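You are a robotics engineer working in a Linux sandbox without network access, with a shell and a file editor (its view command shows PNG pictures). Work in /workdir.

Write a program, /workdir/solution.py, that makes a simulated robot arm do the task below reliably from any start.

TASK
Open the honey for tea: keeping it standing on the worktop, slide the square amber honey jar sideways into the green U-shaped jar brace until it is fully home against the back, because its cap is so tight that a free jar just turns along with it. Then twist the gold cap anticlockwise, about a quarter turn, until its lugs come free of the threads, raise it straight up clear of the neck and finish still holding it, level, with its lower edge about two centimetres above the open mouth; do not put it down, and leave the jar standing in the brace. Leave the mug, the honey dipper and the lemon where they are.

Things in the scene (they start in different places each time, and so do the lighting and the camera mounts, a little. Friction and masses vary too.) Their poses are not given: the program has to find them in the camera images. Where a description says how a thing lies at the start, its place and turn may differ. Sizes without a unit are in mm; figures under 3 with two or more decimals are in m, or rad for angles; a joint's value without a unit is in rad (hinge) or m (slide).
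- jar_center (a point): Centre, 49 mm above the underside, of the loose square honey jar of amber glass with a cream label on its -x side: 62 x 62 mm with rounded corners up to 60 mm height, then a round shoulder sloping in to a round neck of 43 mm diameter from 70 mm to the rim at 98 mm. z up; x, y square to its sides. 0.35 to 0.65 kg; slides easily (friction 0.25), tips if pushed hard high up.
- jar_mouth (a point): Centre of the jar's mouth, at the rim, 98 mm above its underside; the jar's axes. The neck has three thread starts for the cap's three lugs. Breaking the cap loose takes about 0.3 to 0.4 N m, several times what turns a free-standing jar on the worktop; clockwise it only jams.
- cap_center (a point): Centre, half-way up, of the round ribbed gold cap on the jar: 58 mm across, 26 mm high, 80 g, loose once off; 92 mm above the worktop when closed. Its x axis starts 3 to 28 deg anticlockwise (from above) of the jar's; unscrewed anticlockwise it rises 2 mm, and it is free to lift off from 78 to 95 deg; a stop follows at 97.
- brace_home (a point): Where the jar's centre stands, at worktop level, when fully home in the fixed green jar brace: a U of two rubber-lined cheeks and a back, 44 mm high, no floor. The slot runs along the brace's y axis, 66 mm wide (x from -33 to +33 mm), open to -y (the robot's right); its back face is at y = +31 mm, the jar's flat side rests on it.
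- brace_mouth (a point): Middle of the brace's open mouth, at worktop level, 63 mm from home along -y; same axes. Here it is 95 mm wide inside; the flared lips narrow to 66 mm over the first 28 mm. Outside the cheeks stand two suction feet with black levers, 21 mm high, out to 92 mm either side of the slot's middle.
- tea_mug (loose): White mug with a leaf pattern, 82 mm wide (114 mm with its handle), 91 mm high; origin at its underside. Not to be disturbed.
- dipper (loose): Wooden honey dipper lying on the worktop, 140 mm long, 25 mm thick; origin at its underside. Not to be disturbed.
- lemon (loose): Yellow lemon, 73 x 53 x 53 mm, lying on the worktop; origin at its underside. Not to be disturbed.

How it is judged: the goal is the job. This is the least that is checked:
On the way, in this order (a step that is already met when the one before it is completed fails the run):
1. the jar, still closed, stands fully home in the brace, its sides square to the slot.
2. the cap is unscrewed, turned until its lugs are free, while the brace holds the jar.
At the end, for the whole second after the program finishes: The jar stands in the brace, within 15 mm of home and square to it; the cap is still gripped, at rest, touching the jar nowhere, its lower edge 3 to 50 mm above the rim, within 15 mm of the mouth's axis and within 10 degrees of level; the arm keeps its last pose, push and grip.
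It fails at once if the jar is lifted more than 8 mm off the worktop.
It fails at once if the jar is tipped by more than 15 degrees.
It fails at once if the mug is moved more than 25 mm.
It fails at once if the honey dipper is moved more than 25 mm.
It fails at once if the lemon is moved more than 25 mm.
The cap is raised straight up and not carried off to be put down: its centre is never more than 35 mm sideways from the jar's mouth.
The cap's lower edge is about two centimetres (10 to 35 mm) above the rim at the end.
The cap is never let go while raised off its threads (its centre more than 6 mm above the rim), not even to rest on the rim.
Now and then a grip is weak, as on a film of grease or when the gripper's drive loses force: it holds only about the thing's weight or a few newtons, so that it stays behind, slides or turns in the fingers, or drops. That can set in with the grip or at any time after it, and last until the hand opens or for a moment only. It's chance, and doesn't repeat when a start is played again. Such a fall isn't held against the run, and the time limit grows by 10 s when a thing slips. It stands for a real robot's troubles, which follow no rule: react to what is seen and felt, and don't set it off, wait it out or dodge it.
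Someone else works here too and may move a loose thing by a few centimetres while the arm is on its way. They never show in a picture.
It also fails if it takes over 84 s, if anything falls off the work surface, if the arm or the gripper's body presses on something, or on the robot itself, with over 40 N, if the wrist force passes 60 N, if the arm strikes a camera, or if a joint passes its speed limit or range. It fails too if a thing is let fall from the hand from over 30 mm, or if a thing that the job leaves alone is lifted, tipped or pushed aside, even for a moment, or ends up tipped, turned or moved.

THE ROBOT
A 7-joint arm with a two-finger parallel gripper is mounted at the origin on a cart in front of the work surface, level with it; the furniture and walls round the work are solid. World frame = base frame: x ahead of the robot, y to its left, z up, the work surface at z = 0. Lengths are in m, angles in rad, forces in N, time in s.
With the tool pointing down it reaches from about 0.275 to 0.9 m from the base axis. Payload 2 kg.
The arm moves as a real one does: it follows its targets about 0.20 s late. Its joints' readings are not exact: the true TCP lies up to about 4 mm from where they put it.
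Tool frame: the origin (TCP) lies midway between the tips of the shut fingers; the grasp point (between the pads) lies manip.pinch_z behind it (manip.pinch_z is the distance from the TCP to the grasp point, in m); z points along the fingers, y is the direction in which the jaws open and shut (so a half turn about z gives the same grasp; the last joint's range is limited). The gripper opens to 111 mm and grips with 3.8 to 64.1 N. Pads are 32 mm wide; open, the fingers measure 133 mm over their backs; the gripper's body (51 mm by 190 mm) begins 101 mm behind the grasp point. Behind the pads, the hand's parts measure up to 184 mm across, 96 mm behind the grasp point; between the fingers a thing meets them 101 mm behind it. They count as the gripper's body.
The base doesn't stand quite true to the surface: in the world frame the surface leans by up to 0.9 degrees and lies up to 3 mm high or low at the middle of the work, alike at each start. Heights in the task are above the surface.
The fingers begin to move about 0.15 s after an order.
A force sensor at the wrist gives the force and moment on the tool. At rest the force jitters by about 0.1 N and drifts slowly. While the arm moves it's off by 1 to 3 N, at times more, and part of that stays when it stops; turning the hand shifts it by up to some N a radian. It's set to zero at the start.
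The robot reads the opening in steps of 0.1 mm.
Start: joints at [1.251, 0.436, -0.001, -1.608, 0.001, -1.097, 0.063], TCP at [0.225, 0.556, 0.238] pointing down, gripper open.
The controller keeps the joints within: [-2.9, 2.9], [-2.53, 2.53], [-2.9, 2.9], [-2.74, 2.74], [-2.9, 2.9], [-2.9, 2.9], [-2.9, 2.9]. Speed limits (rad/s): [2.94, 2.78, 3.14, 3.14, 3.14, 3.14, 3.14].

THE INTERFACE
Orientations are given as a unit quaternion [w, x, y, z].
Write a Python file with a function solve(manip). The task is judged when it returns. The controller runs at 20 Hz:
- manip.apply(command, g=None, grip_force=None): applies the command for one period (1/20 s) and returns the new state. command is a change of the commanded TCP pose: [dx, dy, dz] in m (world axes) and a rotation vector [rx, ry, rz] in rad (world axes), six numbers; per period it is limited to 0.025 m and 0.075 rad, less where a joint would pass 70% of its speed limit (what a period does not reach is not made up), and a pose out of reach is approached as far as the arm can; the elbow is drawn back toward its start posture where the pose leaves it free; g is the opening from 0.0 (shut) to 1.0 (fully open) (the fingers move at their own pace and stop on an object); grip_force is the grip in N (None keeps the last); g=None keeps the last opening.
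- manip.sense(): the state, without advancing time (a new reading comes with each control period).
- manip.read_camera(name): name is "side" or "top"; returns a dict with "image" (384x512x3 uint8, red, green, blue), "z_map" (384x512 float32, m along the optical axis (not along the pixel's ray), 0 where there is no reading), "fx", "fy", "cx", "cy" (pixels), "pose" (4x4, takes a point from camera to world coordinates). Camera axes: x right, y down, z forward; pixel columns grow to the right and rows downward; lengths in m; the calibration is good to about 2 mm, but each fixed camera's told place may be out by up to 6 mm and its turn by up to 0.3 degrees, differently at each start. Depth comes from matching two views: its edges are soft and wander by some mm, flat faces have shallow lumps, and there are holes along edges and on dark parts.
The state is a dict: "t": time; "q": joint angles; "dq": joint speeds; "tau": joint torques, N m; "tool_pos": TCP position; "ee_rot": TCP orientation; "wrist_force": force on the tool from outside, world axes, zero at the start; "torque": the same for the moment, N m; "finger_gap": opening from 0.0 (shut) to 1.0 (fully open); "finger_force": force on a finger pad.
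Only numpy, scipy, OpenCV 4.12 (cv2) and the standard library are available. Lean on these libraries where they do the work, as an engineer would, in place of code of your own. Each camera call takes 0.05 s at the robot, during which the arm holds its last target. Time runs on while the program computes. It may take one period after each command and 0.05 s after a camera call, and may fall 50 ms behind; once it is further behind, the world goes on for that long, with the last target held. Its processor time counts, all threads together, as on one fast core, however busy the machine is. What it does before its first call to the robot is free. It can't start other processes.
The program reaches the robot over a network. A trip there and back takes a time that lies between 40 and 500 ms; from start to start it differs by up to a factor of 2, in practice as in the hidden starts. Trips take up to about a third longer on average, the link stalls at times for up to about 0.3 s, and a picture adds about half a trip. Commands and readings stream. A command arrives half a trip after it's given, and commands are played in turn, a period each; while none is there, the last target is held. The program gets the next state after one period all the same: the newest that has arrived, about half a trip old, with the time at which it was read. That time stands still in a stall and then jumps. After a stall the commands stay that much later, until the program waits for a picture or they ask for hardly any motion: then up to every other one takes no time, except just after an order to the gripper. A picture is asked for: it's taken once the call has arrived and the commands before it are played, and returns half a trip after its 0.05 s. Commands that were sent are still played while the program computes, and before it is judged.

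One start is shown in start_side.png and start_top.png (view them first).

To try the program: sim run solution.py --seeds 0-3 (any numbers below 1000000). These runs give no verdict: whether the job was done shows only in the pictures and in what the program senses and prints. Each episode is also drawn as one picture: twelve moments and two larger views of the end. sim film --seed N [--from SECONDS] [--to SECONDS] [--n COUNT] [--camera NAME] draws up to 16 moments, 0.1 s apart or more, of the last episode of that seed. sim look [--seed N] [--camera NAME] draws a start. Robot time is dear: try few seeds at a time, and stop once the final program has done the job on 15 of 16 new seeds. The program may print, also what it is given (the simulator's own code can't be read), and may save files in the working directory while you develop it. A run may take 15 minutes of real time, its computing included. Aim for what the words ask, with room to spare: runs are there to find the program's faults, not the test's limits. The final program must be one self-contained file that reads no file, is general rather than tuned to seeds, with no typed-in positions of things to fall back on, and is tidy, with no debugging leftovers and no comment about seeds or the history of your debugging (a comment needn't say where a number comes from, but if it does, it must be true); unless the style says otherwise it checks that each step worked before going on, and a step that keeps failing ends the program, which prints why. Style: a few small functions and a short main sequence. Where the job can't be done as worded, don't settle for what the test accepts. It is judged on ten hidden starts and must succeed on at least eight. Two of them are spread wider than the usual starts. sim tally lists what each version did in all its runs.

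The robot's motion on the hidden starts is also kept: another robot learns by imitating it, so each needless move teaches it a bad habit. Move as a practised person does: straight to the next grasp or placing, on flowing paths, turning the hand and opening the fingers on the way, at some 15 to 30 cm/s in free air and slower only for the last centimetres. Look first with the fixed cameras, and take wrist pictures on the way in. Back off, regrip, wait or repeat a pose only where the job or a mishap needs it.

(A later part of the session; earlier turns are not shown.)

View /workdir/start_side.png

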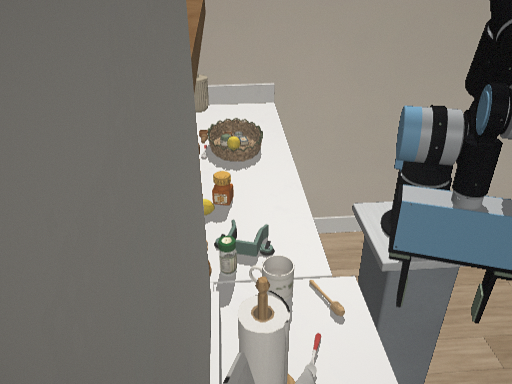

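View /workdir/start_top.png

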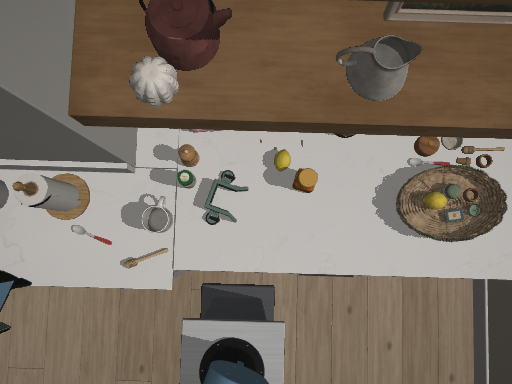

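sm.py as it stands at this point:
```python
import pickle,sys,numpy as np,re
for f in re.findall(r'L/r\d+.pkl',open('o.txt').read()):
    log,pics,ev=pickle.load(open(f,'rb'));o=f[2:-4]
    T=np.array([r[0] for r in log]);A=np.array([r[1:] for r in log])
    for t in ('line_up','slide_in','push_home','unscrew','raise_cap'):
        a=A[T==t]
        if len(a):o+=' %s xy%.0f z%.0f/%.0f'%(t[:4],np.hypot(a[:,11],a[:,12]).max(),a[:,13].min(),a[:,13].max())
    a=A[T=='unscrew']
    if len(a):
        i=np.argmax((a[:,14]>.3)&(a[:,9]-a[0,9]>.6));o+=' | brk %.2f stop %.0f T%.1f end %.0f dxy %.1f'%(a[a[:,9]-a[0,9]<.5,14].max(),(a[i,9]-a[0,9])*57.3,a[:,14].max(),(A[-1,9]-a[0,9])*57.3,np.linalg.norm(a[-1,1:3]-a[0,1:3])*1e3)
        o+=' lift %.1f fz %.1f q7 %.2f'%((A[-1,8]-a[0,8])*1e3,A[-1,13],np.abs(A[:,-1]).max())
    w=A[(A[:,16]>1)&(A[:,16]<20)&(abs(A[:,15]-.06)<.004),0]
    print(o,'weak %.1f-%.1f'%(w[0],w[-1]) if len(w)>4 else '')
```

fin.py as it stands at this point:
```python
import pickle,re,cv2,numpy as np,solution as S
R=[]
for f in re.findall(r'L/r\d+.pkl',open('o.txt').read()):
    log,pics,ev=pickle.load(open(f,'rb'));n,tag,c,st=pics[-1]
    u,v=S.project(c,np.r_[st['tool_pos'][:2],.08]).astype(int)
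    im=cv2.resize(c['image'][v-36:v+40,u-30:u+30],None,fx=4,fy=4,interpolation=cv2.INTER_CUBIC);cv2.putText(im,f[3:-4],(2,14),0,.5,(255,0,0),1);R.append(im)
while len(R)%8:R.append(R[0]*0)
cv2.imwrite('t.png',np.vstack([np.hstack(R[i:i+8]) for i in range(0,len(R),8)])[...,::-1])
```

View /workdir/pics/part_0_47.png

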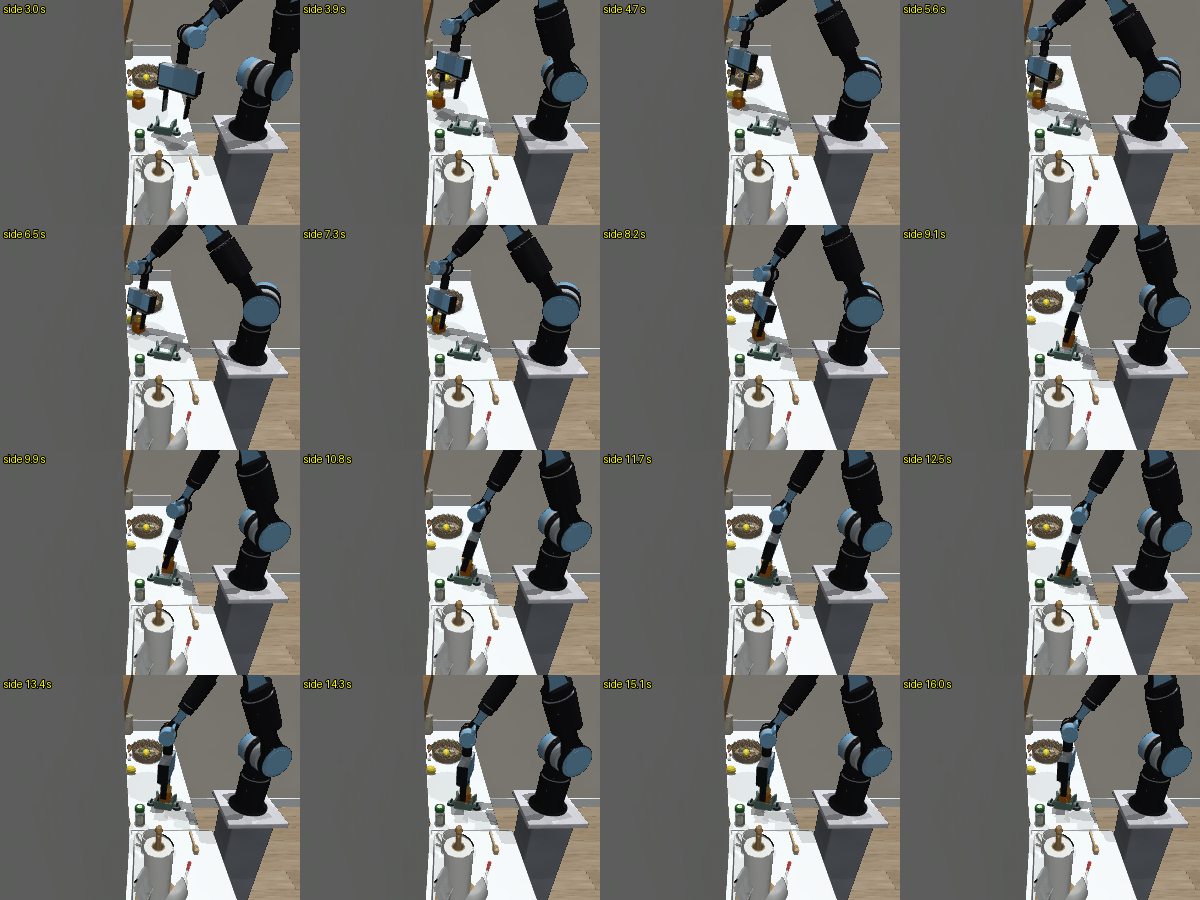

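```bash
cd /workdir && sed -n 288,356p solution.py; cat pl.py; python sm.py
```

```text
        seen = refine(side, BRACE, guess, side["image"], (3, 2.5, 1.6, 1.3), turning=False)[1]
        self.shift_at_brace = (self.brace - seen)[:2]
        x, y, z = top["points"].reshape(-1, 3).T
        shelf = x[(x > 0.5) & (np.abs(y + 0.2) < 0.3) & (np.abs(z - 0.5) < 0.1)]
        self.shelf_x = np.percentile(shelf, 2) if len(shelf) > 100 else np.inf

    def survey(self, top):
        """Locate the jar and all that stands in its way."""
        self.jar = find_jar(top, self.brace)
        (r, _, b), z = top["rgb"], top["points"][..., 2]
        standing = cv2.erode(np.uint8(z > 0.025), np.ones((2, 2))) | (r - b > 0.5 * r + 10)
        near = np.linalg.norm(top["points"][..., :2] - (self.jar + self.brace)[:2] / 2, axis=2) < 0.45
        v, u = np.nonzero(standing & near & (np.abs(z - 0.06) < 0.09))
        things = top["points"][v, u][outside(top, JAR, self.jar, np.c_[u, v]) > 4]
        self.obstacles = KDTree(np.vstack([things, placed(np.vstack(BRACE_TOP), self.brace)])[:, :2])

    def clearance(self, xy, enough):
        return np.minimum(self.obstacles.query(xy, distance_upper_bound=enough)[0], enough)


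# ------------------------------------------------------------------ moving

def timed(waypoints, speeds, spins, blend):
    """One pose per period through the waypoints, with corners, start and stop rounded over blend s."""
    waypoints = np.array(waypoints)
    legs = np.diff(waypoints, axis=0)
    spans = np.maximum(np.linalg.norm(legs[:, :3], axis=1) / speeds, np.abs(legs[:, 3:]).max(1) / spins)
    times = np.r_[0, np.cumsum(spans + 1e-6)]
    kernel = np.hanning(round(blend / DT) + 2)[1:-1]
    ticks = np.arange(2 - len(kernel), times[-1] / DT + len(kernel)) * DT
    return np.transpose([np.convolve(np.interp(ticks, times, w), kernel / kernel.sum(), "valid") for w in waypoints.T])


class Hand:
    """Streams poses to the arm and keeps track of the load on the fingers."""

    def __init__(self, manip):
        self.manip = manip
        self.state = manip.sense()
        self.tcp = np.array(self.state["tool_pos"])
        self.tool = Rotation.from_quat(self.state["ee_rot"], scalar_first=True)
        self.pose = self.measured()
        self.tare = np.zeros(4)
        self.needs_grip = False

    def measured(self, state=None):
        state = state or self.state
        tool = Rotation.from_quat(state["ee_rot"], scalar_first=True)
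        yaw, pitch, _ = tool.as_euler("ZYX")
        return np.r_[state["tool_pos"] - tool.apply([0, 0, TIP_DEPTH]), yaw, -pitch]

    def load(self):
        """Force and twisting moment; the sideways force is taken from the steadier bending moment."""
        axis, moment = self.tool.apply([0, 0, 1]), self.state["torque"]
        force = np.cross(moment, axis) / SENSOR_ARM + axis * (self.state["wrist_force"] @ axis)
        return np.r_[force, moment @ axis] - self.tare

    def force(self):
        return self.load()[:3]

    def zero(self):
        self.state = self.manip.sense()
        self.tare += self.load()

    def gap(self):
        return self.state["finger_gap"] * FULL_GAP

    def spans(self, width):
        return abs(self.gap() - width) < 0.003
import pickle,sys,numpy as np
log,pics,ev=pickle.load(open(sys.argv[1],'rb'));n=int(sys.argv[2]);t0=float(sys.argv[3]) if len(sys.argv)>3 else 0;t1=float(sys.argv[4]) if len(sys.argv)>4 else 99
k=np.array([1e3,1e3,1e3,57.3])
for r in log[::n]:
    if t0<=r[1]<=t1: print('%-5s %5.2f|%6.1f %6.1f %5.1f %5.1f|%6.1f %6.1f %5.1f %5.1f|%5.1f %5.1f %5.1f %5.2f|%.1f %.0f'%(r[0][:5],r[1],*np.array(r[2:6])*k,*np.array(r[7:11])*k,*r[12:16],r[16]*1e3,r[17]))
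r2792 line xy2 z-6/9 slid xy3 z-0/12 push xy12 z-2/3 unsc xy12 z-2/6 rais xy3 z-1/0 | brk 0.07 stop 78 T0.7 end 67 dxy 0.6 lift 39.2 fz -0.8 q7 1.03 
r2796 line xy3 z-7/8 slid xy5 z-3/7 push xy11 z-3/3 unsc xy8 z-7/2 rais xy3 z-1/-0 | brk 0.05 stop 62 T1.7 end 51 dxy 0.9 lift 37.9 fz -0.6 q7 1.14 
r2794 line xy1 z-7/5 slid xy3 z1/14 push xy12 z-3/2 unsc xy12 z-9/4 rais xy3 z-2/-0 | brk 0.06 stop 61 T1.9 end 50 dxy 1.5 lift 37.9 fz -0.9 q7 1.29 
r2797 line xy3 z-8/12 slid xy2 z1/6 push xy10 z-2/5 unsc xy11 z-7/2 rais xy3 z-1/0 | brk 0.07 stop 60 T1.6 end 49 dxy 0.3 lift 38.2 fz -0.8 q7 1.49 
r2826 line xy2 z-5/5 slid xy4 z2/8 push xy11 z-3/3 unsc xy8 z-6/3 rais xy3 z-2/1 | brk 0.06 stop 69 T1.5 end 58 dxy 1.2 lift 38.2 fz -0.6 q7 1.50 
r2829 line xy2 z-4/8 slid xy4 z1/11 push xy12 z-4/1 unsc xy8 z-12/4 rais xy4 z-9/1 | brk 0.06 stop 62 T2.0 end 51 dxy 1.0 lift 37.9 fz -1.3 q7 1.36 
r2837 line xy3 z-4/3 slid xy4 z4/7 push xy11 z-2/4 unsc xy8 z-5/5 rais xy3 z-1/1 | brk 0.06 stop 69 T1.8 end 58 dxy 0.3 lift 40.4 fz -1.0 q7 1.54 weak 15.6-16.7
r2850 line xy4 z1/8 slid xy5 z-3/10 push xy13 z-3/5 unsc xy8 z-5/3 rais xy3 z-1/1 | brk 0.04 stop 61 T1.9 end 50 dxy 2.1 lift 38.0 fz -0.4 q7 1.40 
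r2859 line xy3 z-0/9 slid xy3 z-5/6 push xy14 z-4/2 unsc xy11 z-3/5 rais xy3 z-2/1 | brk 0.08 stop 79 T1.0 end 68 dxy 1.2 lift 38.9 fz -0.8 q7 1.40 
r2862 line xy4 z-4/7 slid xy5 z-1/7 push xy10 z-3/3 unsc xy9 z-3/4 rais xy3 z-1/1 | brk 0.07 stop 64 T0.8 end 53 dxy 0.9 lift 38.2 fz -0.9 q7 1.55 
r2875 line xy3 z-6/4 slid xy3 z0/11 push xy11 z-3/2 unsc xy10 z-12/3 rais xy2 z-2/-0 | brk 0.06 stop 73 T1.5 end 62 dxy 0.8 lift 38.2 fz -0.8 q7 1.56 
r2878 line xy2 z-5/9 slid xy2 z-4/7 push xy13 z-2/2 unsc xy7 z-3/4 rais xy2 z-1/-0 | brk 0.04 stop 56 T1.2 end 45 dxy 0.8 lift 40.0 fz -0.7 q7 0.69 weak 15.0-15.7
r2891 line xy1 z-6/6 slid xy3 z-1/7 push xy12 z-3/3 unsc xy8 z-3/6 rais xy2 z-1/1 | brk 0.06 stop 65 T0.8 end 54 dxy 0.3 lift 38.3 fz -0.6 q7 0.96 
r2901 line xy3 z-3/8 slid xy3 z-2/7 push xy15 z-4/6 unsc xy12 z-4/6 rais xy3 z-2/0 | brk 0.07 stop 71 T1.0 end 60 dxy 0.3 lift 38.4 fz -0.7 q7 1.26 
r2909 line xy3 z-6/8 slid xy3 z-1/7 push xy16 z-2/4 unsc xy8 z-4/3 rais xy5 z-2/3 | brk 0.07 stop 62 T1.7 end 51 dxy 1.2 lift 38.1 fz -0.7 q7 0.99 
r2917 line xy2 z-6/6 slid xy3 z-4/7 push xy13 z-2/6 unsc xy9 z-3/5 rais xy2 z-1/0 | brk 0.08 stop 62 T1.1 end 51 dxy 1.0 lift 38.3 fz -0.8 q7 0.83
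```

```bash
cd /workdir && ls -lt --time-style=full-iso *.py | head -50; ls L | wc -l
```

```text
-rw-r--r-- 1 agent agent   514 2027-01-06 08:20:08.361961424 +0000 fin.py
-rw-r--r-- 1 agent agent 30538 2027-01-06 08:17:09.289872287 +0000 dev.py
-rw-r--r-- 1 agent agent 28850 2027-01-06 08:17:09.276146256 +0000 solution.py
-rw-r--r-- 1 agent agent  1626 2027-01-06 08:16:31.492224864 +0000 v11.py
-rw-r--r-- 1 agent agent   531 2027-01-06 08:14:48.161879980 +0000 x4.py
-rw-r--r-- 1 agent agent   532 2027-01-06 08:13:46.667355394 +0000 v10.py
-rw-r--r-- 1 agent agent  1521 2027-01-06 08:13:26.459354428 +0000 v9.py
-rw-r--r-- 1 agent agent   192 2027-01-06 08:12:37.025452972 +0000 cap.py
-rw-r--r-- 1 agent agent  1659 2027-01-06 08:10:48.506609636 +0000 pv.py
-rw-r--r-- 1 agent agent  1823 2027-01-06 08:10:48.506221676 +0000 mkdev.py
-rw-r--r-- 1 agent agent   735 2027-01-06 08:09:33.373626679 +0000 hz.py
-rw-r--r-- 1 agent agent   742 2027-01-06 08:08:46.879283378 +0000 ky.py
-rw-r--r-- 1 agent agent   717 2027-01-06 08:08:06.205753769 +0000 x3.py
-rw-r--r-- 1 agent agent   898 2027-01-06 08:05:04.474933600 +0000 sm.py
-rw-r--r-- 1 agent agent   434 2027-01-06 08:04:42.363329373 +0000 he.py
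-rw-r--r-- 1 agent agent   272 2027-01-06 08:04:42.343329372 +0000 ed.py
-rw-r--r-- 1 agent agent 23020 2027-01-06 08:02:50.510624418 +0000 old1.py
-rw-r--r-- 1 agent agent   715 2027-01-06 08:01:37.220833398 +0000 v8.py
-rw-r--r-- 1 agent agent  1172 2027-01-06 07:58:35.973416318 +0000 x2.py
-rw-r--r-- 1 agent agent   905 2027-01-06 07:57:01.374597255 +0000 x1.py
-rw-r--r-- 1 agent agent   450 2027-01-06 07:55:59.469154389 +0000 pl.py
-rw-r--r-- 1 agent agent  1492 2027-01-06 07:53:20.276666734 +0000 v7.py
-rw-r--r-- 1 agent agent  2308 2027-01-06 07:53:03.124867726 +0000 v6.py
-rw-r--r-- 1 agent agent  5106 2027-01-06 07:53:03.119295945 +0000 vis.py
-rw-r--r-- 1 agent agent  1036 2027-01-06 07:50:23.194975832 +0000 pq.py
-rw-r--r-- 1 agent agent   564 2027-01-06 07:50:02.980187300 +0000 pp.py
-rw-r--r-- 1 agent agent  2541 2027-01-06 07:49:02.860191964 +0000 ex.py
-rw-r--r-- 1 agent agent  1486 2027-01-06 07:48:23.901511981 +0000 v5.py
-rw-r--r-- 1 agent agent  4797 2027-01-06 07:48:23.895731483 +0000 per.py
-rw-r--r-- 1 agent agent  1712 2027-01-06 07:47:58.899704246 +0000 v4.py
-rw-r--r-- 1 agent agent  1232 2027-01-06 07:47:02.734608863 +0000 v3.py
-rw-r--r-- 1 agent agent  1219 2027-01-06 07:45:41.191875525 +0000 v2.py
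-rw-r--r-- 1 agent agent   795 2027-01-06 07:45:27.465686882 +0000 v.py
50
```

```bash
cd /workdir && cat > cv.py <<'E'
import pickle,re,cv2,numpy as np,solution as S
R=[]
for f in re.findall(r'L/r\d+.pkl',open('o.txt').read())[:8]:
    log,pics,ev=pickle.load(open(f,'rb'));n,tag,c,st=pics[0]
    j=np.array([float(x) for x in re.search(r'find_jar \[(.*?)\]',' '.join(ev)).group(1).split()])/[1e3,1e3,57.3]
    u,v=S.project(c,np.r_[j[:2],.08]).astype(int)
    R.append(cv2.resize(c['image'][v-20:v+20,u-20:u+20],None,fx=7,fy=7,interpolation=cv2.INTER_CUBIC))
cv2.imwrite('t.png',np.vstack([np.hstack(R[i:i+4]) for i in range(0,len(R),4)])[...,::-1])
E
python cv.py; python pl.py L/r2792.pkl 1 15 21
```

View /workdir/t.png

```text
push_ 15.02| 505.4  -38.8  92.0 -18.0| 506.2  -37.6  92.4 -18.0| -0.1   0.1   0.3 -0.01|70.9 0
push_ 15.07| 505.4  -38.8  92.0 -18.0| 505.9  -37.7  92.4 -18.0| -0.2  -1.2  -0.0  0.01|62.3 1
push_ 15.11| 505.4  -38.8  92.0 -18.0| 505.7  -38.2  92.5 -18.0|  0.3   1.6  -2.0 -0.00|57.6 40
push_ 15.15| 505.4  -38.8  92.0 -18.0| 505.6  -38.3  92.5 -18.0|  0.3   0.8  -1.5 -0.02|57.6 40
push_ 15.22| 505.4  -38.8  92.0 -18.0| 505.6  -38.4  92.5 -18.0|  0.6   1.3  -2.2 -0.01|57.6 40
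unscr 15.26| 505.4  -38.7  92.0 -18.0| 505.5  -38.4  92.5 -18.0|  0.7   1.3  -2.4  0.00|57.6 40
unscr 15.31| 505.4  -38.7  91.9 -17.8| 505.5  -38.5  92.5 -18.0|  0.7   1.3  -2.2  0.00|57.6 40
unscr 15.37| 505.4  -38.6  91.9 -17.4| 505.5  -38.5  92.5 -18.0|  0.7   1.3  -2.2  0.00|57.6 40
unscr 15.42| 505.5  -38.5  91.9 -16.5| 505.4  -38.5  92.5 -18.1|  0.7   1.3  -2.3 -0.00|57.6 40
unscr 15.47| 505.5  -38.5  91.9 -15.1| 505.4  -38.6  92.5 -18.1|  0.7   1.4  -2.2 -0.01|57.6 40
unscr 15.51| 505.5  -38.4  91.9 -13.2| 505.4  -38.7  92.5 -18.1|  0.6   1.4  -2.2 -0.00|57.6 40
unscr 15.56| 505.5  -38.3  91.9 -10.9| 505.4  -38.7  92.5 -18.0|  0.4   0.8  -0.8  0.01|57.6 40
unscr 15.61| 505.5  -38.3  92.0  -8.4| 505.5  -38.7  92.5 -17.7|  0.1   0.5   0.1  0.02|57.6 40
unscr 15.67| 505.5  -38.2  92.1  -5.7| 505.8  -38.6  92.5 -17.0| -0.1   0.1  -0.9  0.01|57.6 40
unscr 15.71| 505.5  -38.2  92.1  -2.9| 506.1  -38.5  92.6 -16.2|  0.7  -0.2  -1.3  0.02|57.6 40
unscr 15.77| 505.6  -38.1  92.2  -0.2| 506.0  -38.3  92.6 -14.8|  0.2  -0.6   0.0  0.06|57.6 40
unscr 15.81| 505.6  -38.1  92.2   2.6| 505.9  -38.2  92.6 -13.4| -0.0  -0.6   0.0  0.06|57.6 40
unscr 15.87| 505.6  -38.1  92.3   5.3| 505.7  -38.2  92.7 -11.1| -0.3  -0.8   0.5  0.07|57.6 40
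unscr 15.92| 505.6  -38.1  92.4   8.1| 505.6  -38.2  92.8  -8.9| -0.4  -0.8   0.2  0.07|57.6 40
unscr 15.97| 505.6  -38.1  92.5  10.8| 505.6  -38.2  92.9  -6.5| -0.5  -0.8   0.0  0.07|57.6 40
unscr 16.02| 505.6  -38.1  92.5  13.6| 505.6  -38.2  92.9  -4.0| -0.5  -0.7   0.1  0.06|57.6 40
unscr 16.06| 505.6  -38.0  92.6  16.3| 505.5  -38.2  93.0  -1.8| -0.6  -0.6   0.3  0.05|57.6 40
unscr 16.12| 505.6  -38.0  92.7  19.1| 505.5  -38.3  93.1   1.3| -0.7  -0.5   0.8  0.05|57.6 40
unscr 16.16| 505.6  -38.0  92.8  21.8| 505.5  -38.3  93.1   3.5| -0.7  -0.4   0.5  0.05|57.6 40
unscr 16.19| 505.6  -38.0  92.9  24.6| 505.5  -38.3  93.2   5.3| -0.7  -0.3   0.4  0.04|57.6 40
unscr 16.26| 505.6  -38.0  92.9  27.3| 505.5  -38.2  93.3   8.9| -0.6  -0.2   0.3  0.03|57.6 40
unscr 16.32| 505.6  -37.9  93.0  29.8| 505.6  -38.2  93.4  12.1| -0.5  -0.1   0.5  0.04|57.6 40
unscr 16.37| 505.6  -37.9  93.1  32.1| 505.6  -38.2  93.5  14.9| -0.5  -0.1   0.4  0.04|57.6 40
unscr 16.42| 505.6  -37.9  93.1  34.1| 505.7  -38.1  93.5  17.6| -0.3  -0.0  -1.0  0.03|57.6 40
unscr 16.47| 505.6  -37.8  93.1  35.8| 505.7  -38.1  93.6  20.3| -0.3   0.0  -0.6  0.03|57.6 40
unscr 16.52| 505.6  -37.8  93.2  37.1| 505.7  -38.0  93.7  23.0| -0.2   0.1  -0.6  0.02|57.6 40
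unscr 16.54| 505.6  -37.7  93.2  38.1| 505.7  -38.0  93.7  24.3| -0.2   0.1  -1.1  0.03|57.6 40
unscr 16.62| 505.6  -37.7  93.1  39.0| 505.8  -38.0  93.8  28.1| -0.1   0.2  -1.1  0.02|57.6 40
unscr 16.67| 505.6  -37.7  93.1  39.8| 505.8  -38.0  93.9  30.3| -0.1   0.2  -1.2  0.02|57.6 40
unscr 16.72| 505.6  -37.6  93.1  40.6| 505.8  -37.9  94.0  32.3|  0.0   0.3  -1.5  0.01|57.6 40
unscr 16.77| 505.6  -37.6  93.1  41.4| 505.8  -37.9  94.0  34.1|  0.1   0.2  -1.7  0.01|57.6 40
unscr 16.82| 505.6  -37.6  93.1  42.2| 505.9  -38.0  94.0  35.6|  0.2   0.2  -1.6  0.01|57.6 40
unscr 16.85| 505.6  -37.5  93.0  43.0| 505.9  -38.0  94.0  36.4|  0.2   0.1  -1.2  0.01|57.6 40
unscr 16.91| 505.6  -37.5  93.0  43.8| 506.0  -37.9  94.1  37.8|  0.0   0.2   0.4  0.01|57.6 40
unscr 16.94| 505.6  -37.4  93.0  44.6| 506.0  -37.9  94.1  38.5|  0.1   0.2   0.3  0.01|57.6 40
unscr 17.02| 505.6  -37.4  93.0  45.4| 506.2  -37.8  94.2  39.9|  0.1  -0.2   1.1 -0.00|57.6 40
unscr 17.07| 505.6  -37.4  93.0  46.2| 506.2  -37.8  94.2  40.8|  0.0  -0.3   1.2  0.00|57.6 40
unscr 17.11| 505.6  -37.3  93.0  47.0| 506.2  -37.8  94.2  41.6| -0.0  -0.5   1.3  0.00|57.6 40
unscr 17.17| 505.6  -37.3  93.0  47.8| 506.2  -37.7  94.1  42.5| -0.0  -0.6   2.3  0.01|57.6 40
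unscr 17.22| 505.6  -37.3  93.0  48.6| 506.2  -37.7  94.1  43.4| -0.0  -0.6   2.8  0.01|57.6 40
unscr 17.27| 505.6  -37.3  93.1  49.4| 506.1  -37.6  94.0  44.2| -0.1  -0.7   3.0  0.01|57.6 40
unscr 17.32| 505.6  -37.3  93.1  50.2| 506.1  -37.6  94.0  45.0| -0.0  -0.8   3.5  0.01|57.6 40
unscr 17.36| 505.6  -37.2  93.1  51.0| 506.1  -37.6  94.0  45.7| -0.1  -0.8   4.2  0.02|57.6 40
unscr 17.41| 505.6  -37.2  93.1  51.8| 506.0  -37.6  94.0  46.5| -0.1  -0.8   4.1  0.01|57.6 40
unscr 17.47| 505.6  -37.2  93.1  52.6| 506.0  -37.5  93.9  47.4| -0.1  -0.8   4.2  0.01|57.6 40
unscr 17.51| 505.6  -37.2  93.2  53.4| 506.0  -37.5  93.9  48.1| -0.1  -0.8   4.1  0.00|57.6 40
unscr 17.55| 505.6  -37.2  93.2  54.2| 505.9  -37.5  93.9  48.8| -0.1  -0.7   4.2  0.01|57.6 40
unscr 17.61| 505.6  -37.2  93.2  55.0| 505.9  -37.4  93.9  49.7| -0.2  -1.0   4.0  0.01|57.6 40
unscr 17.67| 505.6  -37.1  93.3  55.8| 505.9  -37.4  93.9  50.6| -0.1  -1.9   3.9  0.02|57.6 40
unscr 17.72| 505.6  -37.1  93.3  56.6| 505.9  -37.3  93.9  51.4|  0.1  -2.3   3.9  0.02|57.6 40
unscr 17.75| 505.6  -37.1  93.3  57.4| 505.9  -37.3  93.9  52.0|  0.2  -2.6   4.1  0.02|57.6 40
unscr 17.81| 505.6  -37.2  93.4  58.2| 506.0  -37.2  93.9  52.9|  0.3  -2.8   4.6  0.03|57.6 40
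unscr 17.85| 505.6  -37.2  93.4  59.0| 505.9  -37.2  93.9  53.6|  0.3  -3.0   4.2  0.02|57.6 40
unscr 17.92| 505.7  -37.2  93.4  59.8| 506.0  -37.1  93.9  54.7|  0.3  -3.2   4.1  0.03|57.6 40
unscr 17.96| 505.7  -37.2  93.4  60.6| 506.0  -37.1  94.0  55.3|  0.2  -3.3   3.9  0.03|57.6 40
unscr 18.02| 505.7  -37.2  93.5  61.4| 506.0  -37.1  94.0  56.3| -0.3  -3.5   3.7  0.05|57.6 40
unscr 18.05| 505.7  -37.2  93.5  62.2| 506.0  -37.1  94.0  56.8| -0.7  -3.8   3.6  0.08|57.6 40
unscr 18.11| 505.7  -37.3  93.5  63.0| 505.8  -37.1  94.1  57.7| -0.8  -4.7   4.2  0.13|57.6 40
unscr 18.14| 505.7  -37.3  93.6  63.8| 505.7  -37.1  94.1  58.3| -0.9  -5.3   4.4  0.16|57.6 40
unscr 18.21| 505.7  -37.4  93.6  64.6| 505.6  -37.2  94.1  59.3| -1.1  -6.6   5.1  0.21|57.6 40
unscr 18.25| 505.7  -37.5  93.6  65.4| 505.6  -37.2  94.1  60.0| -0.6  -7.6   5.5  0.31|57.6 40
unscr 18.31| 505.7  -37.6  93.7  65.3| 505.7  -37.3  94.2  60.9|  0.8  -8.7   5.2  0.37|57.6 40
unscr 18.35| 505.7  -37.8  93.7  64.8| 505.8  -37.4  94.3  61.6|  1.8  -9.6   5.3  0.43|57.6 40
unscr 18.42| 505.7  -38.0  93.8  63.7| 506.0  -37.5  94.4  62.6|  2.0 -11.0   5.2  0.58|57.6 40
unscr 18.46| 505.8  -38.2  93.8  62.0| 506.0  -37.5  94.4  63.3|  1.5 -11.6   5.8  0.65|57.6 40
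unscr 18.52| 505.8  -38.4  93.8  59.8| 505.8  -37.7  94.4  64.0| -0.5  -9.2   5.9  0.58|57.6 40
unscr 18.57| 505.8  -38.6  93.9  57.6| 505.5  -37.9  94.5  64.4|  0.1  -8.2   4.6  0.51|57.6 40
unscr 18.62| 505.8  -38.7  93.9  55.3| 505.5  -38.0  94.6  64.3|  0.8  -7.4   1.6  0.47|57.6 40
unscr 18.66| 505.9  -38.9  93.9  53.2| 505.6  -38.0  94.9  64.0|  0.6  -6.4   0.4  0.34|57.6 40
unscr 18.69| 505.9  -39.0  93.9  51.3| 505.6  -38.0  95.0  63.5|  0.4  -5.6   0.2  0.21|57.6 40
unscr 18.77| 505.9  -39.0  93.9  50.0| 505.6  -37.8  95.2  61.7| -0.4  -3.4   0.4  0.06|57.6 40
unscr 18.82| 505.9  -39.1  93.9  49.3| 505.4  -37.6  95.1  60.1| -0.4  -2.1   0.5  0.04|57.6 40
unscr 18.87| 505.9  -39.1  93.9  49.0| 505.5  -37.4  95.0  58.3|  0.7  -2.4   0.3  0.00|57.6 40
unscr 18.92| 505.9  -39.1  93.9  49.0| 505.8  -37.4  95.0  56.4|  0.5  -2.3  -0.1  0.01|57.6 40
raise 18.95| 505.9  -39.1  94.1  49.0| 505.9  -37.4  95.0  55.2|  0.2  -2.3  -0.2 -0.01|57.6 40
raise 19.01| 505.9  -39.2  94.9  49.0| 505.7  -37.4  94.9  53.3|  0.0  -2.4  -0.2 -0.01|57.6 40
raise 19.04| 505.9  -39.2  96.2  49.0| 505.7  -37.4  94.9  52.4|  0.1  -2.6   0.1 -0.01|57.6 40
raise 19.10| 505.9  -39.3  97.5  49.0| 505.7  -37.4  94.9  51.2| -0.0  -2.4  -0.1 -0.01|57.6 40
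raise 19.15| 505.9  -39.3  98.5  49.0| 505.7  -37.4  94.8  50.5| -0.0  -2.5   0.4 -0.01|57.6 40
raise 19.22| 505.9  -39.4  98.8  49.0| 505.8  -37.6  94.9  49.8| -0.1  -2.0  -0.3 -0.01|57.6 40
raise 19.25| 505.9  -39.4  98.9  49.0| 505.7  -37.7  95.1  49.6| -0.2  -1.6  -1.0 -0.01|57.6 40
raise 19.32| 505.9  -39.4  98.9  49.0| 505.6  -38.0  95.5  49.3| -0.2  -1.6  -1.1 -0.00|57.6 40
raise 19.35| 505.9  -39.5  98.9  49.0| 505.5  -38.2  95.8  49.2| -0.1  -1.6  -0.8 -0.00|57.6 40
raise 19.42| 505.9  -39.5  98.9  49.0| 505.5  -38.4  96.6  49.1| -0.0  -0.2  -0.7 -0.00|57.6 40
raise 19.47| 505.9  -39.5  98.9  49.0| 505.7  -38.4  97.4  49.0| -0.0  -0.1  -0.8 -0.00|57.6 40
raise 19.52| 505.9  -39.5  98.9  49.0| 505.9  -38.5  98.1  49.0| -0.0  -0.0  -0.3 -0.01|57.6 40
raise 19.56| 505.9  -39.5  98.9  49.0| 506.0  -38.6  98.6  49.0| -0.0  -0.0  -0.4 -0.01|57.6 40
raise 19.62| 505.9  -39.5  98.9  49.0| 506.1  -38.7  99.1  49.0| -0.0  -0.0  -0.6 -0.00|57.6 40
raise 19.66| 505.9  -39.5  98.9  49.0| 506.1  -38.8  99.3  49.0| -0.0  -0.0  -0.7 -0.00|57.6 40
raise 19.72| 505.9  -39.5  98.9  49.0| 506.1  -38.9  99.5  49.0| -0.0  -0.0  -0.6  0.00|57.6 40
raise 19.72| 505.9  -39.5  99.0  49.0| 506.1  -38.9  99.5  49.0| -0.0  -0.0  -0.6  0.00|57.6 40
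raise 19.80| 505.9  -39.5  99.4  49.0| 506.2  -38.9  99.8  49.0| -0.0  -0.0  -0.7 -0.00|57.6 40
raise 19.86| 505.9  -39.5 100.2  49.0| 506.2  -39.0  99.9  49.0| -0.0  -0.1  -0.7  0.00|57.6 40
raise 19.92| 505.9  -39.5 101.7  49.0| 506.3  -39.0 100.1  49.0|  0.0  -0.0  -0.6 -0.00|57.6 40
raise 19.97| 505.9  -39.5 103.9  49.0| 506.4  -39.0 100.3  49.0| -0.0  -0.0  -1.0 -0.01|57.6 40
raise 20.00| 505.9  -39.5 106.5  49.0| 506.4  -39.0 100.3  49.0| -0.0  -0.0  -0.7 -0.00|57.6 40
raise 20.07| 505.9  -39.5 109.4  49.0| 506.3  -39.0 100.5  49.0| -0.0  -0.0  -0.7 -0.00|57.6 40
raise 20.12| 505.9  -39.5 112.4  49.0| 506.2  -39.0 100.7  49.0|  0.0  -0.0  -0.7  0.00|57.6 40
raise 20.15| 505.9  -39.5 115.4  49.0| 506.0  -39.0 100.9  49.0| -0.0  -0.0  -0.6 -0.01|57.6 40
raise 20.22| 505.9  -39.5 118.4  49.0| 505.6  -39.0 101.7  49.0| -0.1   0.0  -1.0 -0.00|57.6 40
raise 20.27| 505.9  -39.5 121.4  49.0| 505.4  -39.0 103.1  49.0| -0.1  -0.0  -0.8 -0.00|57.6 40
raise 20.30| 505.9  -39.5 124.2  49.0| 505.4  -39.0 104.4  49.0| -0.1  -0.0  -0.6 -0.01|57.6 40
raise 20.35| 505.9  -39.5 126.7  49.0| 505.5  -39.1 107.0  49.0| -0.0   0.1  -1.2 -0.00|57.6 40
raise 20.41| 505.9  -39.5 128.6  49.0| 505.8  -39.1 110.6  49.0| -0.0   0.0  -1.2 -0.00|57.6 40
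raise 20.43| 505.9  -39.5 129.9  49.0| 506.0  -39.1 112.2  49.0|  0.0  -0.0  -1.3  0.01|57.6 40
raise 20.52| 505.9  -39.5 130.6  49.0| 506.3  -39.1 117.5  49.0|  0.0  -0.0  -0.2  0.01|57.6 40
raise 20.57| 505.9  -39.5 130.9  49.0| 506.4  -39.1 120.6  49.0| -0.0   0.0  -0.4 -0.00|57.6 40
raise 20.59| 505.9  -39.5 130.9  49.0| 506.4  -39.1 122.0  49.0|  0.1   0.0  -0.5  0.00|57.6 40
raise 20.67| 505.9  -39.5 130.9  49.0| 506.5  -39.1 125.8  49.0| -0.0   0.0  -0.2 -0.00|57.6 40
raise 20.71| 505.9  -39.5 130.9  49.0| 506.5  -39.1 127.5  49.0| -0.1   0.0  -0.3 -0.00|57.6 40
raise 20.75| 505.9  -39.5 130.9  49.0| 506.5  -39.1 128.8  49.0| -0.0  -0.0  -0.3 -0.00|57.6 40
raise 20.82| 505.9  -39.5 130.9  49.0| 506.4  -39.1 130.2  49.0|  0.0  -0.0  -0.6  0.00|57.6 40
raise 20.86| 505.9  -39.5 130.9  49.0| 506.4  -39.1 130.7  49.0|  0.0  -0.0  -0.4  0.01|57.6 40
raise 20.92| 505.9  -39.5 130.9  49.0| 506.2  -39.1 131.0  49.0| -0.1  -0.0  -0.5  0.00|57.6 40
```

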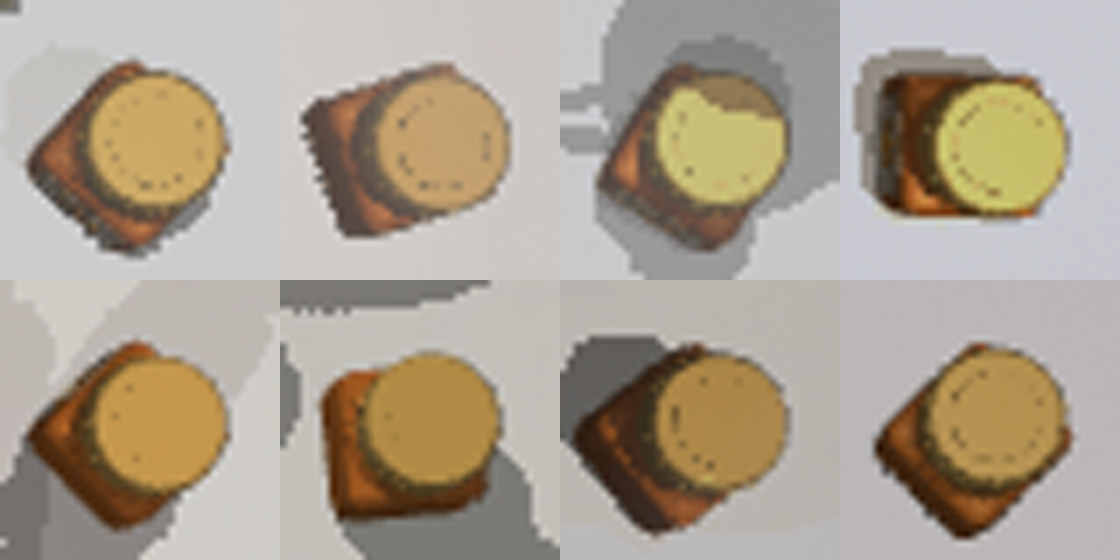

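```bash
cd /workdir && cat > x5.py <<'E'

def open_jar(hand,scene,seat):
    give=np.eye(3)
    def turn(d,lim,sp=10):
        hand.move([hand.pose+(0,0,0,d*DEG,0)],0.1,sp*DEG,0.2,give=give,until=lambda:abs(hand.load()[3])>lim)
    def relax():
        for _ in range(25):
            hand.step(hand.pose+(0,0,0,np.clip(hand.load()[3]*-0.02,-.006,.006),0))
    TAG[0]='grip';hand.grip(CAP_WIDTH)
    TAG[0]='cw';turn(-35,0.4,7)
    TAG[0]='relax';relax()
    TAG[0]='open';hand.open(0.07);hand.wait(3);hand.zero();hand.grip(CAP_WIDTH)
    TAG[0]='ccw';turn(35,0.8,10);turn(80,0.3,16)
    turn(-8,9,20);hand.wait(.5)
E
python mkdev.py x5.py; sim run dev.py --seeds 40 | tee o2.txt | tail -8; python pl.py $(grep -o 'L/r[0-9]*.pkl' o2.txt|head -1) 4 15 99
```

```text
seed 40: ran (37.18 s, 0.21 s of it while the program computed)
  peaks (forces smoothed over 0.04 s; joint_speed as a share of its limit): {'wrist_N': 12.85, 'joint_speed': 0.25}
  printed:
    The jar is open and the cap is held above it.
    0.0 find_brace [496.5 -43.8 -18. ] | 0.0 find_jar [ 523.7 -299.2   50.1] | 0.0 track_jar [5.6 6.6 0. ] | 0.0 plan_grasp -40 0.0 100 | 4.4 track_jar [-0.1 -0.2  0. ] | 4.4 hand_error [-9.4 -0.2] | 8.2 track_jar [ 0.3 -9.4  0. ] | 8.2 hand_error [-8.6  0.3] | 8.2 line_up [9.4, 7.4, -2.4] | 14.7 push_home [-0.   0.2]
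    L/r3199.pkl
seed 40 drawn, picture: /workdir/pics/film_102_40.png
1 run
grip  15.14| 505.5  -38.8  92.0 -18.0| 505.7  -38.4  92.5 -18.0|  0.4   0.7  -1.4 -0.01|57.6 40
cw    15.34| 505.5  -38.8  92.0 -18.6| 505.6  -38.5  92.5 -18.0|  0.1   0.7  -0.2  0.02|57.8 18
cw    15.55| 505.5  -38.7  92.0 -20.0| 505.6  -38.6  92.6 -18.2|  0.1   1.0  -0.2  0.00|57.8 17
cw    15.75| 505.5  -38.7  92.0 -21.4| 505.7  -38.8  92.9 -19.2| -0.1   0.5  -1.2 -0.03|57.8 17
cw    15.96| 505.5  -38.7  92.0 -22.8| 505.8  -38.7  93.2 -20.5| -0.4  -0.7   0.6 -0.06|57.8 17
cw    16.15| 505.5  -38.8  92.0 -24.2| 505.7  -38.7  92.9 -21.8| -0.7  -1.8   1.6 -0.10|57.8 17
cw    16.36| 505.5  -38.9  92.0 -25.6| 505.8  -38.6  92.8 -23.3| -0.5  -2.5   1.5 -0.13|57.8 17
cw    16.53| 505.5  -39.2  92.0 -27.0| 505.7  -38.6  92.7 -24.5| -0.5  -2.7   1.1 -0.13|57.8 17
cw    16.76| 505.5  -39.4  92.0 -28.4| 505.6  -38.6  92.7 -26.1| -0.5  -2.6   0.3 -0.12|57.8 17
cw    16.94| 505.5  -39.6  92.0 -29.8| 505.6  -38.7  92.7 -27.4| -0.5  -2.2   0.0 -0.12|57.8 17
cw    17.16| 505.5  -39.7  92.0 -31.2| 505.6  -38.8  92.6 -28.9| -0.5  -1.5  -0.6 -0.14|57.8 17
cw    17.35| 505.5  -39.8  92.0 -32.6| 505.7  -38.9  92.7 -30.3| -0.4  -0.9  -0.4 -0.13|57.8 17
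cw    17.54| 505.5  -39.8  92.0 -34.0| 505.7  -39.2  92.7 -31.6| -0.2  -1.2  -0.6 -0.13|58.0 17
cw    17.74| 505.5  -39.9  92.0 -35.4| 505.7  -39.4  92.7 -33.0| -0.4  -1.2  -0.6 -0.14|58.0 17
cw    17.95| 505.5  -40.0  92.0 -36.8| 505.6  -39.4  92.7 -34.5| -0.5  -1.0  -0.3 -0.13|58.0 17
cw    18.13| 505.5  -40.0  92.0 -38.2| 505.6  -39.4  92.7 -35.7| -0.7  -1.0   0.1 -0.13|58.0 17
cw    18.34| 505.4  -40.1  92.0 -39.6| 505.6  -39.5  92.7 -37.2| -0.7  -0.9  -0.2 -0.13|58.1 17
cw    18.56| 505.4  -40.1  92.0 -41.0| 505.7  -39.5  92.7 -38.7| -0.7  -0.8  -0.0 -0.11|58.2 17
cw    18.73| 505.4  -40.1  92.0 -42.4| 505.7  -39.6  92.7 -39.9| -0.6  -0.7  -0.1 -0.09|58.2 17
cw    18.94| 505.4  -40.1  92.0 -43.8| 505.7  -39.6  92.7 -41.4| -0.5  -0.5  -0.0 -0.07|58.3 17
cw    19.14| 505.4  -40.1  92.0 -45.2| 505.7  -39.6  92.7 -42.8| -0.4  -0.3   0.2 -0.05|58.3 17
cw    19.35| 505.4  -40.1  92.0 -46.6| 505.7  -39.6  92.7 -44.3| -0.3  -0.2   0.3 -0.03|58.3 17
cw    19.55| 505.4  -40.1  92.0 -48.0| 505.7  -39.6  92.7 -45.7| -0.2  -0.1   0.2 -0.01|58.3 17
cw    19.72| 505.4  -40.1  92.0 -49.4| 505.7  -39.6  92.7 -46.8| -0.1  -0.1   0.3  0.00|58.2 17
cw    19.96| 505.4  -40.1  92.0 -50.8| 505.7  -39.6  92.7 -48.5| -0.0   0.0  -0.2  0.03|58.1 17
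cw    20.14| 505.4  -40.1  92.0 -52.2| 505.6  -39.7  92.7 -49.7| -0.2   0.0   0.4 -0.04|57.7 17
cw    20.34| 505.4  -40.1  92.0 -53.1| 505.6  -39.7  92.7 -51.1| -0.0  -0.1   0.3 -0.03|57.8 17
relax 20.56| 505.4  -40.1  92.0 -52.9| 505.6  -39.7  92.7 -52.5| -0.0  -0.1   0.3 -0.03|57.8 17
relax 20.74| 505.4  -40.1  92.0 -52.8| 505.7  -39.7  92.7 -53.0| -1.0  -0.3   1.8 -0.02|57.8 17
relax 20.96| 505.4  -40.1  92.0 -52.7| 505.6  -39.7  92.3 -52.9| -0.1  -0.7   0.6  0.02|57.8 17
relax 21.15| 505.4  -40.1  92.0 -52.8| 505.6  -39.6  92.5 -52.8|  0.3  -0.2  -1.5  0.01|57.8 17
relax 21.34| 505.4  -40.1  92.0 -52.8| 505.5  -39.5  92.6 -52.8|  0.2   0.0  -1.7  0.00|57.8 17
relax 21.54| 505.4  -40.1  92.0 -52.9| 505.6  -39.6  92.7 -52.8|  0.1   0.3  -1.5 -0.01|57.8 17
open  21.75| 505.4  -40.1  92.0 -52.8| 505.6  -39.6  92.7 -52.8|  0.0   0.6  -1.5 -0.01|57.8 17
open  21.82| 505.4  -40.1  92.0 -52.8| 505.6  -39.6  92.7 -52.8|  0.0   0.7  -1.4 -0.01|57.8 17
open  22.16| 505.4  -40.1  92.0 -52.8| 505.7  -39.9  92.9 -52.9|  0.0   0.0   0.0 -0.00|69.8 0
open  22.36| 505.4  -40.1  92.0 -52.8| 505.6  -39.7  92.7 -52.8|  0.0   0.0  -0.0 -0.00|70.0 0
open  22.55| 505.4  -40.1  92.0 -52.8| 505.6  -39.7  92.7 -52.8|  0.0   0.0   0.1 -0.01|70.0 0
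open  22.75| 505.4  -40.1  92.0 -52.8| 505.6  -39.7  92.7 -52.8|  0.0   0.0  -0.0 -0.00|70.0 0
open  22.96| 505.4  -40.1  92.0 -52.8| 505.6  -39.7  92.7 -52.8|  0.0   0.0  -0.1  0.00|70.0 0
open  23.16| 505.4  -40.1  92.0 -52.8| 505.6  -39.7  92.7 -52.8|  0.0   0.0   0.1 -0.00|70.0 0
open  23.35| 505.4  -40.1  92.0 -52.8| 505.6  -39.7  92.7 -52.8|  0.0   0.0  -0.1 -0.00|70.0 0
open  23.56| 505.4  -40.1  92.0 -52.8| 505.6  -39.7  92.7 -52.8|  0.0   0.0   0.1 -0.01|70.0 0
open  23.76| 505.4  -40.1  92.0 -52.8| 505.6  -39.7  92.7 -52.8|  0.0   0.0   0.2 -0.00|70.0 0
open  23.96| 505.4  -40.1  92.0 -52.8| 505.6  -39.7  92.7 -52.8|  0.0   0.0   0.0 -0.01|70.0 0
open  24.15| 505.4  -40.1  92.0 -52.8| 505.6  -39.7  92.7 -52.8| -0.0   0.0   0.1  0.00|70.0 0
open  24.34| 505.4  -40.1  92.0 -52.8| 505.6  -39.7  92.7 -52.8|  0.0   0.0   0.1 -0.00|70.0 0
open  24.56| 505.4  -40.1  92.0 -52.8| 505.6  -39.7  92.7 -52.8|  0.0   0.0   0.1 -0.01|70.0 0
open  24.76| 505.4  -40.1  92.0 -52.8| 505.6  -39.7  92.7 -52.8|  0.0   0.0   0.0  0.00|70.0 0
open  24.96| 505.4  -40.1  92.0 -52.8| 505.6  -39.7  92.7 -52.8| -0.0   0.0   0.1 -0.01|70.0 0
open  25.16| 505.4  -40.1  92.0 -52.8| 505.6  -39.7  92.7 -52.8| -0.0   0.0  -0.1 -0.01|70.0 0
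open  25.35| 505.4  -40.1  92.0 -52.8| 505.6  -39.7  92.7 -52.8| -0.0  -0.0   0.1 -0.02|68.9 0
open  25.54| 505.4  -40.1  92.0 -52.8| 505.7  -39.7  92.7 -52.8|  0.2  -0.0  -0.2 -0.04|57.6 40
ccw   25.76| 505.4  -40.1  92.0 -51.6| 505.7  -39.7  92.7 -52.8|  0.2   0.0  -0.2 -0.03|57.6 40
ccw   25.96| 505.4  -40.1  92.0 -49.6| 505.7  -39.7  92.7 -52.3|  0.2   0.0   0.7  0.03|57.6 40
ccw   26.16| 505.4  -40.1  92.0 -47.6| 505.6  -39.6  92.7 -50.7| -0.0   0.2   0.3  0.02|57.8 6
ccw   26.35| 505.4  -40.1  92.0 -45.6| 505.6  -39.7  92.7 -48.8| -0.1   0.2   0.1  0.03|57.8 5
ccw   26.55| 505.4  -40.1  92.0 -43.6| 505.6  -39.7  92.7 -46.8|  0.0  -0.0   0.1  0.05|57.8 5
ccw   26.76| 505.4  -40.1  92.0 -41.6| 505.6  -39.7  92.7 -44.7| -0.0  -0.1   0.2  0.05|58.1 5
ccw   26.96| 505.4  -40.1  92.0 -39.6| 505.6  -39.7  92.7 -42.8| -0.0  -0.0   0.1  0.03|58.3 5
ccw   27.16| 505.4  -40.1  92.0 -37.6| 505.6  -39.7  92.7 -40.8| -0.0  -0.0   0.3  0.02|58.5 5
ccw   27.35| 505.4  -40.1  92.0 -35.6| 505.6  -39.7  92.7 -38.9|  0.0  -0.0  -0.1  0.02|58.6 5
ccw   27.54| 505.4  -40.1  92.0 -33.6| 505.6  -39.7  92.7 -37.0| -0.0   0.0   0.2  0.01|58.6 5
ccw   27.76| 505.4  -40.1  92.0 -31.6| 505.6  -39.7  92.7 -34.8|  0.1   0.1  -0.2 -0.01|58.6 5
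ccw   27.96| 505.4  -40.1  92.0 -29.6| 505.7  -39.6  92.7 -32.8|  0.1   0.2  -0.0 -0.00|58.6 5
ccw   28.16| 505.4  -40.1  92.0 -27.6| 505.7  -39.6  92.7 -30.8|  0.2   0.3  -0.3 -0.02|58.5 5
ccw   28.32| 505.4  -40.1  92.0 -25.6| 505.7  -39.6  92.7 -29.2|  0.3   0.4   0.1 -0.03|58.2 5
ccw   28.56| 505.4  -40.1  92.0 -23.6| 505.7  -39.6  92.7 -26.8|  0.3   0.5   0.2 -0.03|58.0 5
ccw   28.75| 505.4  -40.1  92.0 -21.6| 505.7  -39.6  92.7 -24.9|  0.4   0.7   0.1  0.02|57.8 5
ccw   28.96| 505.4  -40.1  92.0 -19.6| 505.7  -39.6  92.7 -22.8|  0.5   0.8  -0.1  0.05|58.1 5
ccw   29.15| 505.4  -40.1  92.0 -17.9| 505.6  -39.6  92.7 -20.9|  0.4   1.0   0.3  0.03|58.2 5
ccw   29.35| 505.4  -40.0  92.0 -17.3| 505.6  -39.6  92.7 -19.0|  0.4   1.0  -0.2  0.03|58.5 5
ccw   29.55| 505.4  -40.0  92.0 -14.2| 505.6  -39.6  92.7 -17.9|  0.3   0.8   0.2  0.02|58.5 5
ccw   29.76| 505.4  -39.9  92.0 -11.0| 505.6  -39.6  92.7 -16.0|  0.4   1.0   0.3  0.02|58.6 5
ccw   29.88| 505.4  -39.9  92.0  -7.8| 505.5  -39.5  92.6 -14.3|  0.1   0.3   0.5  0.01|58.6 5
ccw   30.15| 505.4  -39.9  92.0  -4.6| 505.6  -39.5  92.7 -10.4|  0.1   0.3  -0.0 -0.01|58.6 5
ccw   30.36| 505.4  -39.9  92.0  -1.4| 505.6  -39.5  92.7  -9.0|  0.0   0.0   0.3 -0.02|58.5 5
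ccw   30.55| 505.4  -39.9  92.0   1.8| 505.5  -39.5  92.7  -6.5| -0.1  -0.4   0.1 -0.02|58.2 5
ccw   30.75| 505.4  -39.9  92.0   5.0| 505.6  -39.5  92.7  -3.4| -0.0  -0.4   0.2 -0.03|58.0 5
ccw   30.94| 505.4  -39.9  92.0   8.2| 505.6  -39.4  92.7  -0.4|  0.1  -0.2  -0.3  0.04|58.0 5
ccw   31.15| 505.4  -39.9  92.0  11.4| 505.6  -39.4  92.7   3.0|  0.0  -0.2   0.1  0.04|58.3 5
ccw   31.35| 505.4  -39.9  92.0  14.6| 505.6  -39.4  92.7   6.2| -0.0  -0.3   0.3  0.01|58.6 5
ccw   31.56| 505.4  -39.9  92.0  17.8| 505.6  -39.4  92.7   9.5|  0.0  -0.3   0.3  0.00|58.6 5
ccw   31.75| 505.4  -39.9  92.0  21.0| 505.6  -39.4  92.7  12.6|  0.1  -0.4   0.0 -0.01|58.6 5
ccw   31.96| 505.4  -39.9  92.0  24.2| 505.6  -39.4  92.7  15.9|  0.0  -0.5   0.3 -0.03|58.3 5
ccw   32.16| 505.4  -39.9  92.0  27.4| 505.6  -39.5  92.7  19.1|  0.1  -0.5   0.2 -0.03|58.0 5
ccw   32.36| 505.4  -39.9  92.0  30.6| 505.6  -39.5  92.7  22.3|  0.2  -0.6   0.3  0.05|58.0 5
ccw   32.55| 505.4  -39.9  92.0  33.8| 505.7  -39.5  92.7  25.4|  0.3  -0.6   0.0  0.04|58.3 5
ccw   32.74| 505.4  -39.9  92.0  37.0| 505.7  -39.5  92.7  28.5|  0.3  -0.7   0.2  0.02|58.6 5
ccw   32.95| 505.4  -39.9  92.0  40.2| 505.7  -39.5  92.7  31.8|  0.4  -0.8   0.0  0.01|58.6 5
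ccw   33.16| 505.4  -39.9  92.0  43.4| 505.7  -39.5  92.7  35.1|  0.5  -0.9   0.1 -0.01|58.6 5
ccw   33.36| 505.4  -40.0  92.0  46.6| 505.7  -39.5  92.7  38.3|  0.6  -0.8  -0.0 -0.01|58.3 5
ccw   33.56| 505.4  -40.0  92.0  49.8| 505.7  -39.5  92.7  41.5|  0.4  -0.5   0.1 -0.03|58.0 5
ccw   33.76| 505.4  -40.0  92.0  53.0| 505.6  -39.5  92.7  44.7|  0.2  -0.3   0.0  0.06|58.0 5
ccw   33.94| 505.4  -40.0  92.0  56.2| 505.6  -39.5  92.7  47.7|  0.0  -0.2   0.6  0.04|58.3 5
ccw   34.16| 505.4  -40.0  92.0  59.4| 505.6  -39.5  92.7  51.1| -0.2   0.1   0.1  0.03|58.6 5
ccw   34.36| 505.4  -40.0  92.0  62.1| 505.7  -39.5  92.7  54.3| -0.4   0.2   0.4  0.01|58.6 5
ccw   34.53| 505.4  -40.0  92.0  61.5| 505.7  -39.6  92.7  57.1| -0.3   0.2   0.0  0.00|58.6 5
ccw   34.76| 505.4  -40.0  92.0  57.7| 505.7  -39.6  92.7  60.6| -0.2   0.1  -0.1 -0.02|58.3 5
ccw   34.95| 505.4  -40.0  92.0  54.3| 505.4  -39.8  93.0  61.7|  0.0   0.1  -0.6 -0.03|58.1 5
ccw   35.15| 505.4  -40.0  92.0  54.2| 505.6  -40.0  93.3  59.7| -0.3  -0.2   1.0 -0.04|58.1 5
ccw   35.33| 505.4  -40.0  92.0  54.2| 505.8  -39.5  92.8  56.6|  0.2  -0.2   0.5 -0.04|58.1 5
ccw   35.56| 505.4  -40.0  92.0  54.2| 505.8  -39.3  92.7  54.6|  0.6  -0.3   0.1 -0.05|58.2 5
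```

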